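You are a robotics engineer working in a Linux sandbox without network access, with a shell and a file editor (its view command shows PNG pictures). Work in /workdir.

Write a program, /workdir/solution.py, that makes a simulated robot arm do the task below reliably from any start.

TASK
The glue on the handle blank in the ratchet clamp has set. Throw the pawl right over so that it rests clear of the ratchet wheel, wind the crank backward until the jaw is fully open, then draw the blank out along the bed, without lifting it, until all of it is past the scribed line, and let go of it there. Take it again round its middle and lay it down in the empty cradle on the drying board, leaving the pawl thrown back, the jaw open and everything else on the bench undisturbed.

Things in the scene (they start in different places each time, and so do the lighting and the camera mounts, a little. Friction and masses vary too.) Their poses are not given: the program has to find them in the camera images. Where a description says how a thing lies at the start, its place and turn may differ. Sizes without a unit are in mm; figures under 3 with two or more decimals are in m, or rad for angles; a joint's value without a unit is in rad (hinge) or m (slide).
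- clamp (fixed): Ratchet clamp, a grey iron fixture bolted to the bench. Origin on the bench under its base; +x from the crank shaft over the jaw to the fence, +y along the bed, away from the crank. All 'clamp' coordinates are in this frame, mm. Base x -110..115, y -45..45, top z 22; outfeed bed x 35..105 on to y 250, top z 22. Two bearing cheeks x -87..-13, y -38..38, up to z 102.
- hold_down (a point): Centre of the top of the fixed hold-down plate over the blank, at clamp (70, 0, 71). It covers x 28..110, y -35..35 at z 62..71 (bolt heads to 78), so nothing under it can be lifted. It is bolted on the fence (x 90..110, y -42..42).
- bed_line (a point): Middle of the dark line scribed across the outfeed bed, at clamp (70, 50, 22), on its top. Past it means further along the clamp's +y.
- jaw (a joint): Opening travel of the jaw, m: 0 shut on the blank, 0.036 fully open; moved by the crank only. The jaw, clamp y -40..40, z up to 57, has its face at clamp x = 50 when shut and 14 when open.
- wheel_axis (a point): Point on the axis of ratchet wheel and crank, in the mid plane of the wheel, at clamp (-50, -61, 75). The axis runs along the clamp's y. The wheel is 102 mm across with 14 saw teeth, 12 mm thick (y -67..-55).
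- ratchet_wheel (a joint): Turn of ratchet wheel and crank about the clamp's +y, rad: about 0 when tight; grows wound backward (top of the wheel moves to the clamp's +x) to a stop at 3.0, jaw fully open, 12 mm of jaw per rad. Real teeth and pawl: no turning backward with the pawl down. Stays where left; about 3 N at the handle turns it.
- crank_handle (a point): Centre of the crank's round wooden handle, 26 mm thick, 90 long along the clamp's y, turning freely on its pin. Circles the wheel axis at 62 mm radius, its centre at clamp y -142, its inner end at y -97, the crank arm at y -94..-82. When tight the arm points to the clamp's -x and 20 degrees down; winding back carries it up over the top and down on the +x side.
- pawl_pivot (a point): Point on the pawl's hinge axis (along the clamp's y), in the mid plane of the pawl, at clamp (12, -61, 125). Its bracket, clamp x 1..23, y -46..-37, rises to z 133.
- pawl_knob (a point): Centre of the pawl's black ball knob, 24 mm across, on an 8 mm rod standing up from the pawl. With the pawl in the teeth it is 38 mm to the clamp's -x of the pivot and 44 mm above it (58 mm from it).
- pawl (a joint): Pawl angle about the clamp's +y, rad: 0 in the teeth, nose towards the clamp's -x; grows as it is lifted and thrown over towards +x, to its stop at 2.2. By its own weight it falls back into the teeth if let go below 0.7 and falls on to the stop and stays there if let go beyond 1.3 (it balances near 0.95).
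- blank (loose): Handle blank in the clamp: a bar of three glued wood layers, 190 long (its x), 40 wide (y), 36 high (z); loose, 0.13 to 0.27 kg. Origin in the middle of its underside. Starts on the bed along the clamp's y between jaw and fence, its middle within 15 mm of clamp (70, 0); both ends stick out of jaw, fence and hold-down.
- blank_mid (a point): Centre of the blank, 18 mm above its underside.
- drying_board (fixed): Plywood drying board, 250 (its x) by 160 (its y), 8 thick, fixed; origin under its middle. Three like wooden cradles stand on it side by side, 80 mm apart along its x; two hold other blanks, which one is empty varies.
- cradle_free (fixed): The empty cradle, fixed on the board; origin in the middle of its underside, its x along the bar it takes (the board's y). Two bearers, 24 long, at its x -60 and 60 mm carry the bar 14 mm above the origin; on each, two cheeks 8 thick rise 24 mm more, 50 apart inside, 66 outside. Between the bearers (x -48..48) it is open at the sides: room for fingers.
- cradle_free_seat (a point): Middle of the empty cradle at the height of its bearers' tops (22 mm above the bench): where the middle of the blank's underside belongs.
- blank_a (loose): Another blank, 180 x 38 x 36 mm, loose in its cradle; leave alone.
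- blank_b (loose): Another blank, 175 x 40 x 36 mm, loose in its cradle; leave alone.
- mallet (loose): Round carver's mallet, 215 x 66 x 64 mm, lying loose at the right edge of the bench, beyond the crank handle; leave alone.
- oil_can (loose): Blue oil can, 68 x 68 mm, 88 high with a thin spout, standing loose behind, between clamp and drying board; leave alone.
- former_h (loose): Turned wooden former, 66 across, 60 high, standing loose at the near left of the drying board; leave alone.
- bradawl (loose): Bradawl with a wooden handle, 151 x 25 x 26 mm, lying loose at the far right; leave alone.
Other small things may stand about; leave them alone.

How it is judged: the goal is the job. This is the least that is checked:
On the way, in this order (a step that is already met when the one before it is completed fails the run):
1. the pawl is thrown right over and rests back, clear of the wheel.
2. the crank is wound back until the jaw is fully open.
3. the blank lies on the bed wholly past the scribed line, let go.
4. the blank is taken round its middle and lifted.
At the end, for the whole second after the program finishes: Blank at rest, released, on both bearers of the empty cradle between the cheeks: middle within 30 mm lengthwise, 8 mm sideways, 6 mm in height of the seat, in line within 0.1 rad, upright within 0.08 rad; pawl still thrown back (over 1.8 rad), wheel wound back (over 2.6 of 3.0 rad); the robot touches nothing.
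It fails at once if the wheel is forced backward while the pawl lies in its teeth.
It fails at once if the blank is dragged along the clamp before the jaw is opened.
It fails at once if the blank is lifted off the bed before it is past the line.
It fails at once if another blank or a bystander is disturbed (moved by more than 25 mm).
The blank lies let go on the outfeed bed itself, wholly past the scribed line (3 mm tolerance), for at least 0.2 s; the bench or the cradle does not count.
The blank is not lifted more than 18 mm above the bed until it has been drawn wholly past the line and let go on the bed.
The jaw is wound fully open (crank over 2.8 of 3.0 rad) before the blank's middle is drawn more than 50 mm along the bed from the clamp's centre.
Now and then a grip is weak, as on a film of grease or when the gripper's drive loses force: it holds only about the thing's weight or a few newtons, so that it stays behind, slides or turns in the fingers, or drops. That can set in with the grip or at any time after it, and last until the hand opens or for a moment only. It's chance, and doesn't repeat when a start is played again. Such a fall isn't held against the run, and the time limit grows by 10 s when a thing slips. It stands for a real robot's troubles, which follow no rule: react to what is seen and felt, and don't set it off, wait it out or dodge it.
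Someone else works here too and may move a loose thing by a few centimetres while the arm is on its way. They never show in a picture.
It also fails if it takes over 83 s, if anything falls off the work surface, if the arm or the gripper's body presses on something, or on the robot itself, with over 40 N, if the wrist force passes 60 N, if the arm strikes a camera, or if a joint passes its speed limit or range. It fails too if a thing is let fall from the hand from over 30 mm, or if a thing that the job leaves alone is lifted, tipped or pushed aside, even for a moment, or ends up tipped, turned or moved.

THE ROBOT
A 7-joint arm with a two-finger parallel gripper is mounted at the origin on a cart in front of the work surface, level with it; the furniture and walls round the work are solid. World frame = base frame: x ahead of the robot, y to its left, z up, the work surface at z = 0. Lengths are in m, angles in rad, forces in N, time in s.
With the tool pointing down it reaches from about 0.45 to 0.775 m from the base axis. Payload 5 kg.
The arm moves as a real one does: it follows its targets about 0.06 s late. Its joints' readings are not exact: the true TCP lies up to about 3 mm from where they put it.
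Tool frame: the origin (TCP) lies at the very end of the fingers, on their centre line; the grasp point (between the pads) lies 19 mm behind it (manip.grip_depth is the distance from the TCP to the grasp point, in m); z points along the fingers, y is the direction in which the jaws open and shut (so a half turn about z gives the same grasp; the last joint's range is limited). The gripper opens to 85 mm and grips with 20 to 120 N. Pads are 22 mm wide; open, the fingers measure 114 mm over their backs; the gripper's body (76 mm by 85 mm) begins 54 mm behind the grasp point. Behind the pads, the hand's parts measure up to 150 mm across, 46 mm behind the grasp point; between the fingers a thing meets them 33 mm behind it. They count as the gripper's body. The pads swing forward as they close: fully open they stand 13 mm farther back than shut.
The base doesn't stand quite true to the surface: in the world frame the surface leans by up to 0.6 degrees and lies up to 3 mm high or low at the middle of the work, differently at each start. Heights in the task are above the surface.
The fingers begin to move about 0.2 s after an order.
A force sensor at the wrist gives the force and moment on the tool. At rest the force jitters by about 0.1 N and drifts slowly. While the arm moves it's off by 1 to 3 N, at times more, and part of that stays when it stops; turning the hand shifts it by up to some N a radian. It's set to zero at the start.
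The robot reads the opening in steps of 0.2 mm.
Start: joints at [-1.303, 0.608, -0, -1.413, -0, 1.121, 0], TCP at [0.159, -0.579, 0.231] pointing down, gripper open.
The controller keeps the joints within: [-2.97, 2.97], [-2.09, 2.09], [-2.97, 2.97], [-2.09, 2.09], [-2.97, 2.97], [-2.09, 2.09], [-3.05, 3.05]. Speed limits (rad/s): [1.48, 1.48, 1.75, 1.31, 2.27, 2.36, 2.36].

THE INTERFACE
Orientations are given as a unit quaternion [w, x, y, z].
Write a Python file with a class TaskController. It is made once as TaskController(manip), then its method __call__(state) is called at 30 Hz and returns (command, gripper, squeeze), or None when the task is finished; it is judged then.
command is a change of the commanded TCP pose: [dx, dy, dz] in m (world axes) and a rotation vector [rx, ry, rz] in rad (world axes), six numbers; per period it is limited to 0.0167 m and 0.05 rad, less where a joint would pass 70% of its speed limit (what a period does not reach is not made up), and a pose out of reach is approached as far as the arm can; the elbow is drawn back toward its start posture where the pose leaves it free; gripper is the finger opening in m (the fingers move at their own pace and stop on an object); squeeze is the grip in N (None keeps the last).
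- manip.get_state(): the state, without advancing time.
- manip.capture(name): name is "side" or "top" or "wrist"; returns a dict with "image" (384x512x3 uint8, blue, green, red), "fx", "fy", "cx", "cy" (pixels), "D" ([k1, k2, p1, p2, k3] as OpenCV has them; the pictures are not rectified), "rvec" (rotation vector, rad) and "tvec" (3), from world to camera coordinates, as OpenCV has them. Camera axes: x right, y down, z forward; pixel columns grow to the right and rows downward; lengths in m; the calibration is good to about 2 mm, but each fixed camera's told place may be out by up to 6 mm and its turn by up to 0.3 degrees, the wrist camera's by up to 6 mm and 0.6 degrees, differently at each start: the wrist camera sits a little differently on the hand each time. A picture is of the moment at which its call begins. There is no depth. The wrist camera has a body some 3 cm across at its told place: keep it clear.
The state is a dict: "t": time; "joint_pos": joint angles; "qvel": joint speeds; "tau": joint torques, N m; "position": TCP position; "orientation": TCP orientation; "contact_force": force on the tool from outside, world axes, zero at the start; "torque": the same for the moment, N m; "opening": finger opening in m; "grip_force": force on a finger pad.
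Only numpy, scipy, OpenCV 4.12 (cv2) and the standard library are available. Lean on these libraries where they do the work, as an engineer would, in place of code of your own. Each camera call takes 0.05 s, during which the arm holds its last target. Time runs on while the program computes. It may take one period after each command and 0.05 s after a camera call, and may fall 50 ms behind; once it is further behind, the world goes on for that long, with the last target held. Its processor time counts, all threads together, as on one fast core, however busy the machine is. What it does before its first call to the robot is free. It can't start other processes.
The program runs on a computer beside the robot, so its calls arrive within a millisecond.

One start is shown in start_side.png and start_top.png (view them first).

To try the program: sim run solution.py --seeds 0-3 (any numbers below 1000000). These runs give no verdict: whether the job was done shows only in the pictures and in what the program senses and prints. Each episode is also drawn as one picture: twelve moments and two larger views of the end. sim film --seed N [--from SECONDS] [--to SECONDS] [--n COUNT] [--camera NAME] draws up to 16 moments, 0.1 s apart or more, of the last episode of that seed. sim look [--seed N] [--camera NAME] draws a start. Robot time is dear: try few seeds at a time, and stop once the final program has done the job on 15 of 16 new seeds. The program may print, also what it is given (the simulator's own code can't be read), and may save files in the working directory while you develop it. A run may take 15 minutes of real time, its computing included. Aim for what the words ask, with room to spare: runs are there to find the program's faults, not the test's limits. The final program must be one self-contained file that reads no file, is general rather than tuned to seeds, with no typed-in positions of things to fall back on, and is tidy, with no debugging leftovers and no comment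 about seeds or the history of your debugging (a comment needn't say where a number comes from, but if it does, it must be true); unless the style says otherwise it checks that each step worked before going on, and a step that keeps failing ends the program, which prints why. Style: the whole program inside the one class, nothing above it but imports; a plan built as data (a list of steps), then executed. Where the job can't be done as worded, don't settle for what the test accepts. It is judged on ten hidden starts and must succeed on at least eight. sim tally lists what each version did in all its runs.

View /workdir/start_side.png

View /workdir/start_top.png

```bash
cd /workdir; ls -la; sim --help; nproc; python3 -c "import cv2,scipy,numpy;print(cv2.__version__,scipy.__version__,numpy.__version__)"; pip list 2>/dev/null
```

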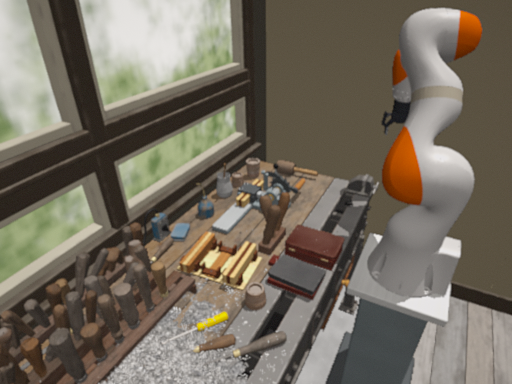

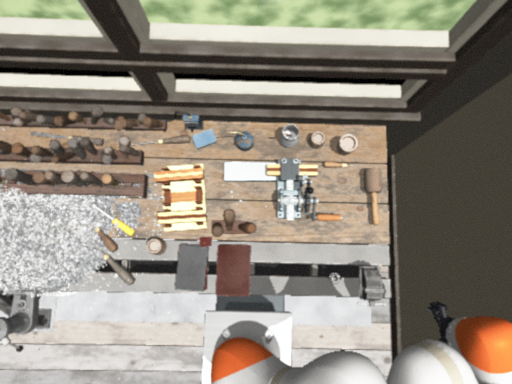

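```text
total 632
drwxr-xr-x  3 agent agent   4096 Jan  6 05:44 .
drwxr-xr-x 23 root  root    4096 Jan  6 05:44 ..
drwxr-xr-x  2 agent agent   4096 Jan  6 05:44 pics
-rw-r--r--  1 agent agent 302864 Jan  1  1970 start_side.png
-rw-r--r--  1 agent agent 327690 Jan  1  1970 start_top.png
usage: sim [-h] {run,look,film,tally} ...

positional arguments:
  {run,look,film,tally}

options:
  -h, --help            show this help message and exit
4
4.12.0 1.16.1 2.3.5
```

```bash
cd /workdir; for c in run look film tally; do sim $c --help; done; ls pics; sim tally
```

```bash
cd /workdir; python3 -c "
import cv2
a=cv2.imread('start_top.png');b=cv2.imread('start_side.png')
cv2.imwrite('/tmp/t.png',cv2.resize(a[100:310,130:400],None,fx=5,fy=5,interpolation=cv2.INTER_CUBIC))
cv2.imwrite('/tmp/s.png',cv2.resize(b[140:330,150:380],None,fx=5,fy=5,interpolation=cv2.INTER_CUBIC))"
```

View /tmp/t.png

View /tmp/s.png

```text
usage: sim run [-h] [--seeds SEEDS] [--film] program

positional arguments:
  program

options:
  -h, --help     show this help message and exit
  --seeds SEEDS
  --film
usage: sim look [-h] [--seed SEED] [--camera CAMERA]

options:
  -h, --help       show this help message and exit
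  --seed SEED
  --camera CAMERA
usage: sim film [-h] [--seed SEED] [--from START] [--to STOP] [--n N]
                [--camera CAMERA]

options:
  -h, --help       show this help message and exit
  --seed SEED
  --from START
  --to STOP
  --n N
  --camera CAMERA
usage: sim tally [-h] [program]

positional arguments:
  program

options:
  -h, --help  show this help message and exit
no runs yet
```

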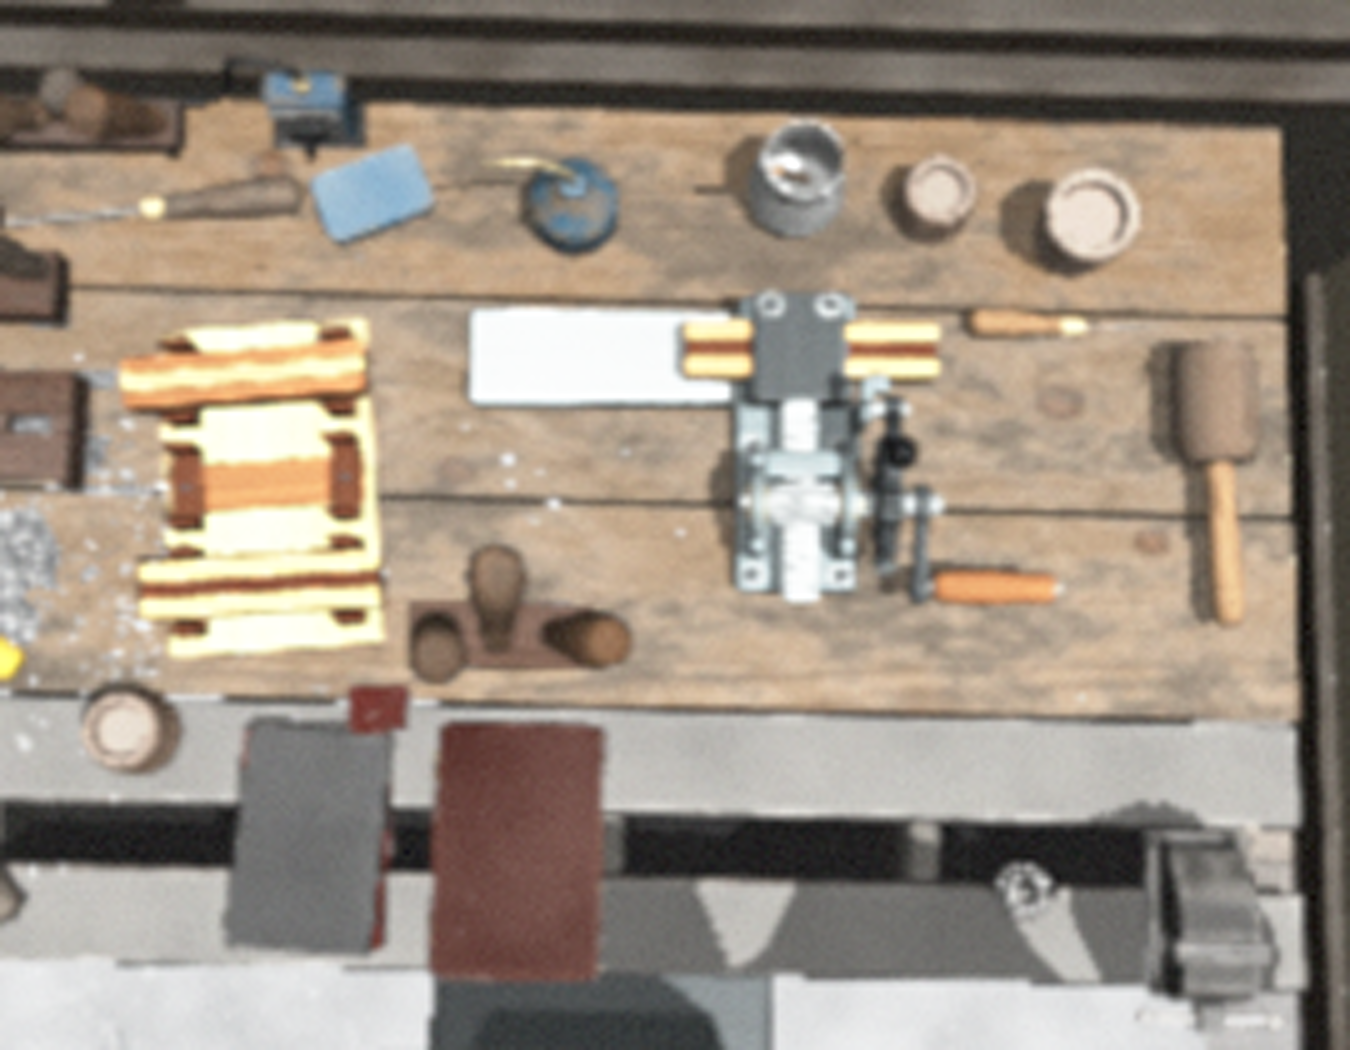

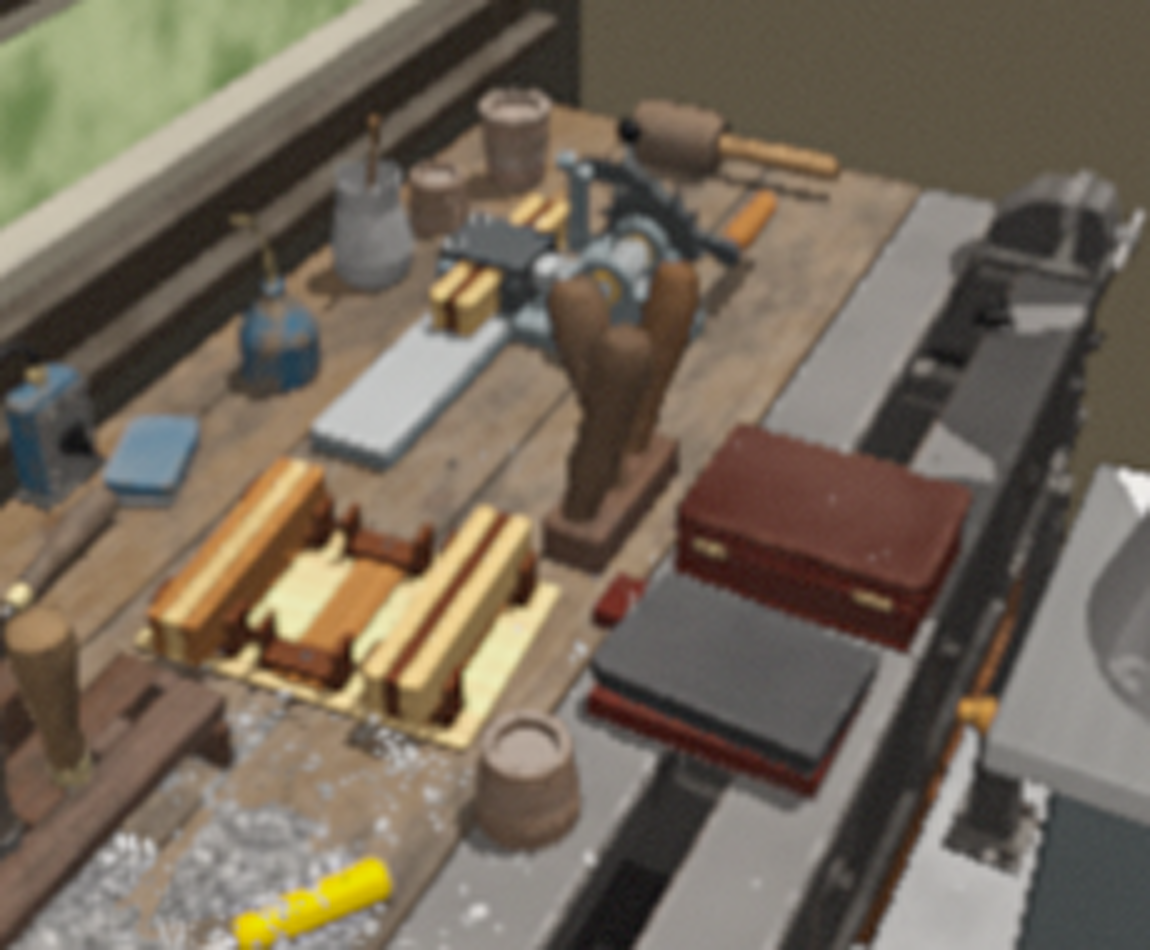

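```bash
cd /workdir; for s in 0 1 2 3 4 5 6 7; do sim look --seed $s --camera top; done; sim look --seed 0 --camera wrist; ls pics
```

```text
picture: /workdir/pics/look_1.png
picture: /workdir/pics/look_2.png
picture: /workdir/pics/look_3.png
picture: /workdir/pics/look_4.png
picture: /workdir/pics/look_5.png
picture: /workdir/pics/look_6.png
picture: /workdir/pics/look_7.png
picture: /workdir/pics/look_8.png
picture: /workdir/pics/look_9.png
look_1.png
look_2.png
look_3.png
look_4.png
look_5.png
look_6.png
look_7.png
look_8.png
look_9.png
```

```bash
cd /workdir; python3 -c "
import cv2,numpy as np
ims=[cv2.imread(f'pics/look_{i}.png') for i in range(1,9)]
print(ims[0].shape)
c=[cv2.resize(a[100:300,120:420],None,fx=2.5,fy=2.5,interpolation=cv2.INTER_CUBIC) for a in ims]
cv2.imwrite('/tmp/t.png',np.vstack([np.hstack(c[i:i+2]) for i in range(0,8,2)]))"
```

View /tmp/t.png

View /workdir/pics/look_9.png

```text
(384, 512, 3)
```

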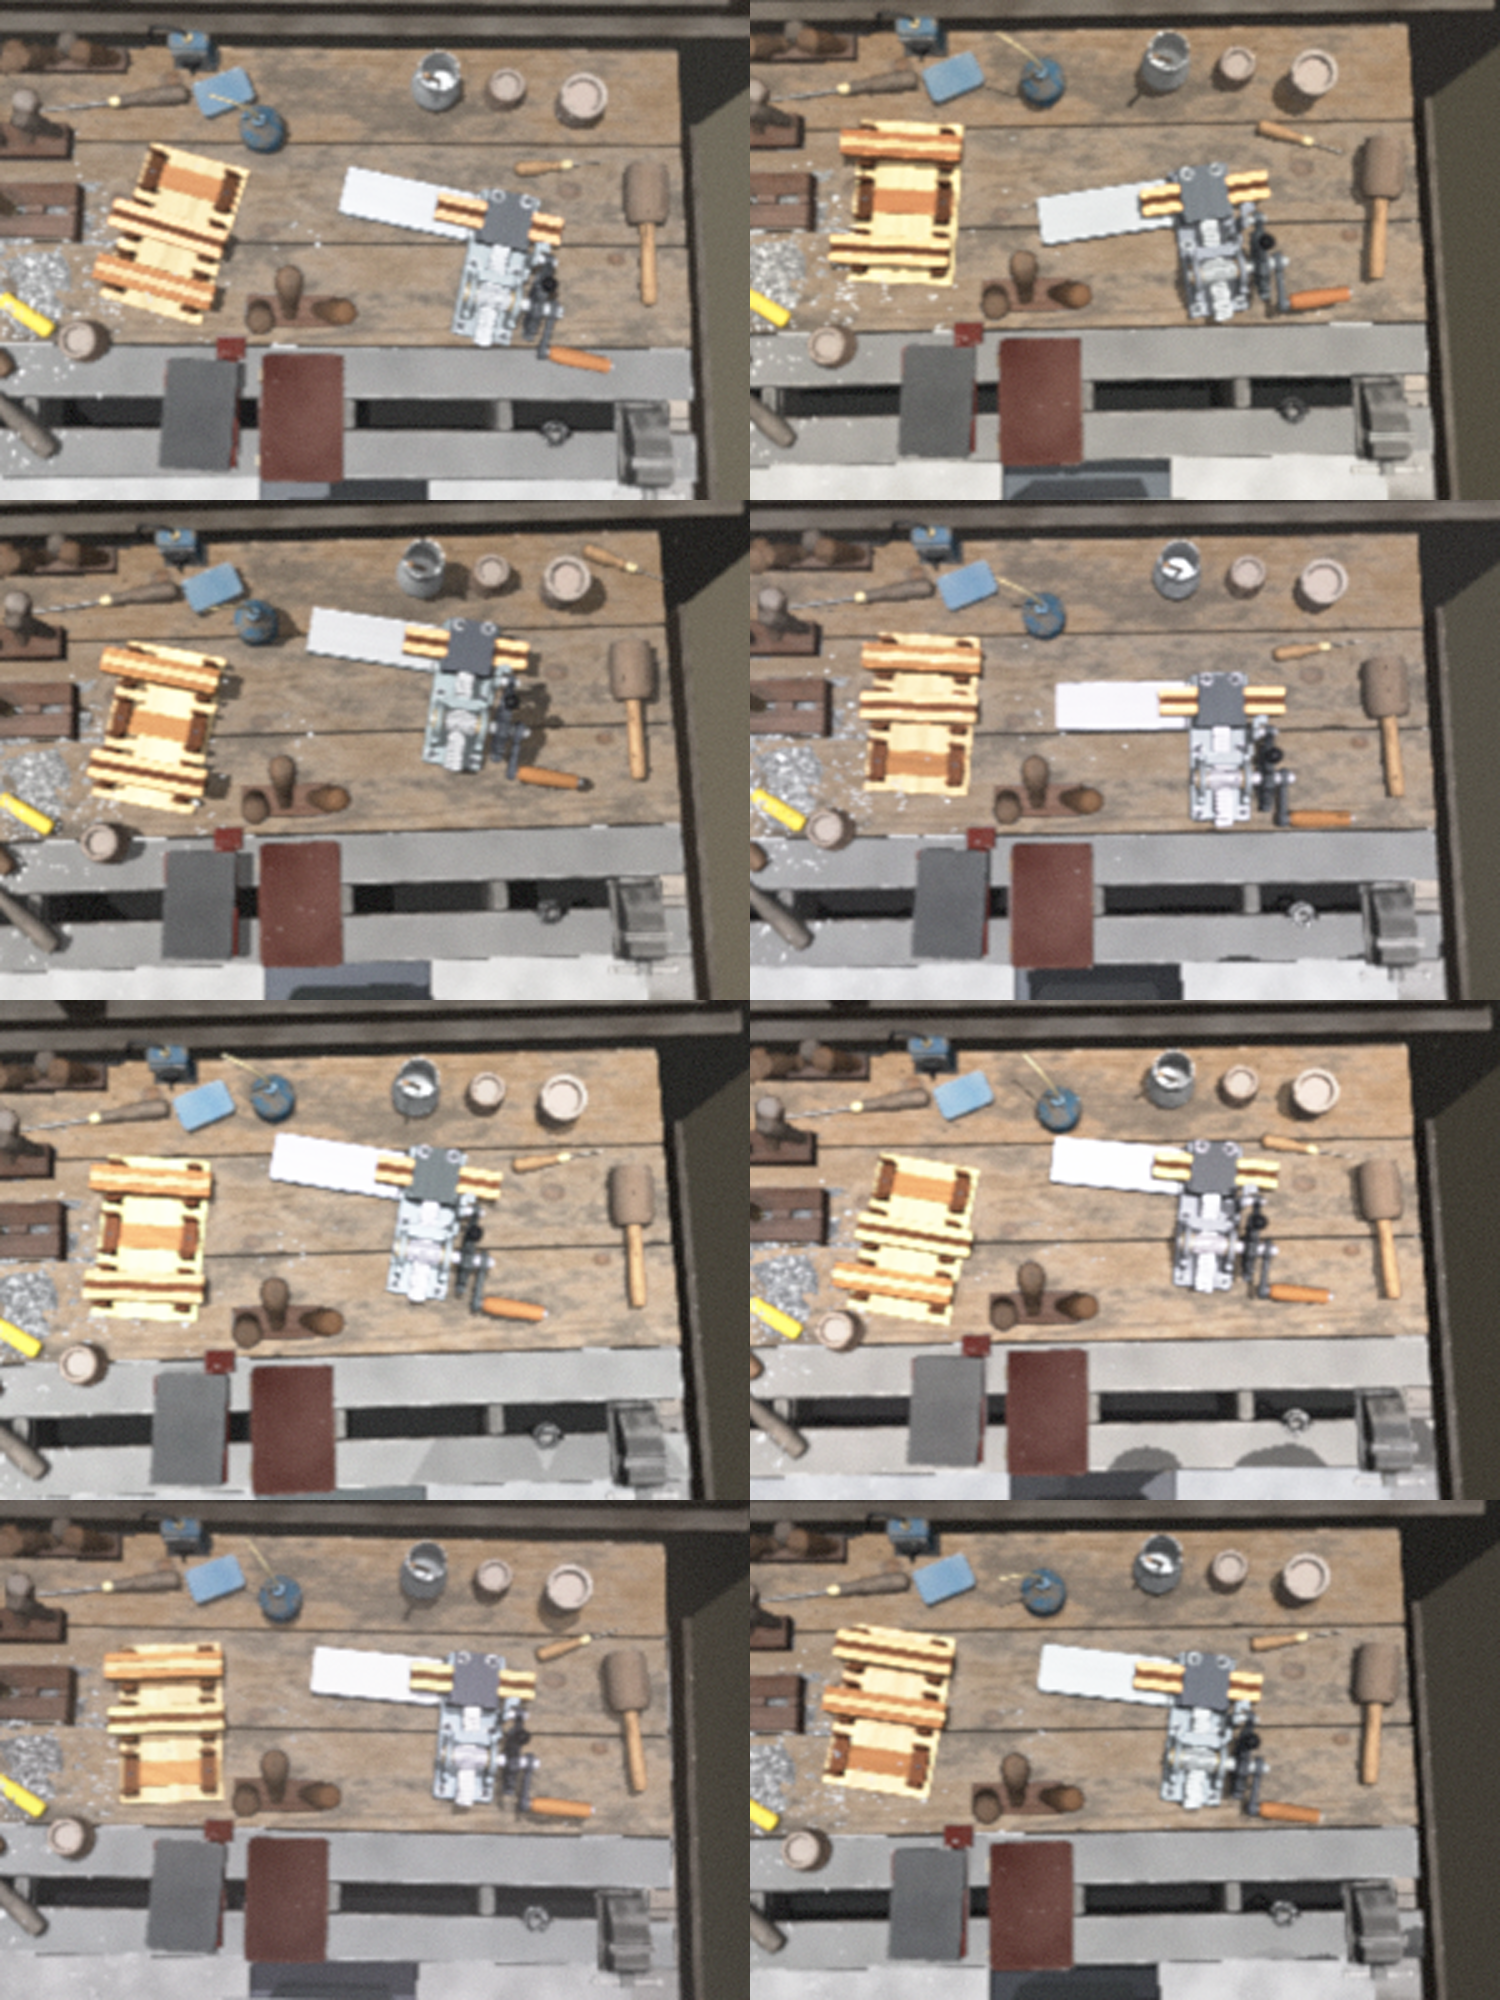

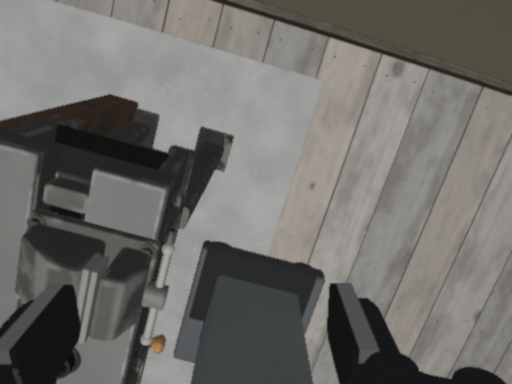

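```bash
mkdir -p /workdir/dev/data; cd /workdir; cat > dev/probe0.py <<'E'
import numpy as np, pickle, time
from scipy.spatial.transform import Rotation as R
class TaskController:
    def __init__(s, m):
        s.m=m
    def __call__(s, st):
        np.set_printoptions(precision=4,suppress=True)
        print(st, s.m.grip_depth, [a for a in dir(s.m) if not a.startswith('_')])
        out={'st':st}
        for n in ('top','side','wrist'):
            c=s.m.capture(n); out[n]=c
            Rc=R.from_rotvec(np.ravel(c['rvec'])).as_matrix(); p=-Rc.T@np.ravel(c['tvec'])
            print(n,{k:v for k,v in c.items() if k!='image'},p,Rc.T)
        Rt=R.from_quat(st['orientation'],scalar_first=True).as_matrix()
        print('tool',Rt,'cam in tool',Rt.T@(p-st['position']),Rt.T@Rc.T)
        pickle.dump(out,open('dev/data/p0.pkl','wb'))
        return None
E
sim run dev/probe0.py --seeds 0
```

```text
seed 0: ran (1.45 s)
  peaks (forces smoothed over 0.04 s; joint_speed as a share of its limit): {'wrist_N': 0.03, 'joint_speed': 0.0}
  printed:
    {'t': 0.0, 'joint_pos': array([-1.303 ,  0.6078,  0.    , -1.4132,  0.    ,  1.1206,  0.    ]), 'qvel': array([-0.0018, -0.0006, -0.0014,  0.    ,  0.0009,  0.0023,  0.0003]), 'tau': array([ -0.072 , -57.9742,  -0.4761,  24.0126,  -0.6514,  -0.0197,
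             0.0063]), 'position': array([ 0.1588, -0.5786,  0.2313]), 'orientation': array([ 0.    ,  0.7952, -0.6064,  0.    ]), 'contact_force': array([0., 0., 0.]), 'torque': array([-0.0026, -0.0017, -0.0039]), 'grip_force': 0.0, 'opening': 0.085444} 0.0187 ['IKError', 'capture', 'get_state', 'grip_depth']
    top {'fx': 401.9668469915479, 'fy': 401.9668469915479, 'cx': 261.09752090196224, 'cy': 184.47938708472802, 'D': array([0.0278, 0.    , 0.    , 0.    , 0.    ]), 'rvec': array([ 2.1374, -2.1324,  0.1701]), 'tvec': array([-0.0177,  0.609 ,  1.4689])} [ 0.3632 -0.0221  1.5481] [[ 0.0026 -0.9868  0.1619]
     [-1.     -0.002   0.0038]
     [-0.0035 -0.1619 -0.9868]]
    side {'fx': 338.1957010109267, 'fy': 338.1957010109267, 'cx': 253.65276808498518, 'cy': 195.9574273024177, 'D': array([-0.0662,  0.    ,  0.    ,  0.    ,  0.    ]), 'rvec': array([ 0.6385, -2.4352,  1.382 ]), 'tvec': array([0.4797, 0.2644, 1.1094])} [-0.0039  0.9439  0.7999] [[-0.8668 -0.242   0.436 ]
     [-0.4984  0.4482 -0.7421]
     [-0.0158 -0.8606 -0.5091]]
    wrist {'fx': 430.0877463892536, 'fy': 430.0877463892536, 'cx': 259.44820651602174, 'cy': 192.76633966026836, 'D': array([-0.0382,  0.    ,  0.    ,  0.    ,  0.    ]), 'rvec': array([-0.4079,  3.0363,  0.475 ]), 'tvec': array([-0.0226,  0.5311,  0.5638])} [ 0.1572 -0.6598  0.3746] [[-0.9645 -0.2513 -0.0808]
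     [-0.264   0.9185  0.2945]
     [ 0.0002  0.3054 -0.9522]]
    tool [[ 0.2646 -0.9644  0.    ]
     [-0.9644 -0.2646 -0.    ]
     [ 0.     -0.     -1.    ]] cam in tool [ 0.0779  0.023  -0.1433] [[-0.0007 -0.9522 -0.3054]
     [ 1.     -0.0007  0.    ]
     [-0.0002 -0.3054  0.9522]]
1 run
```

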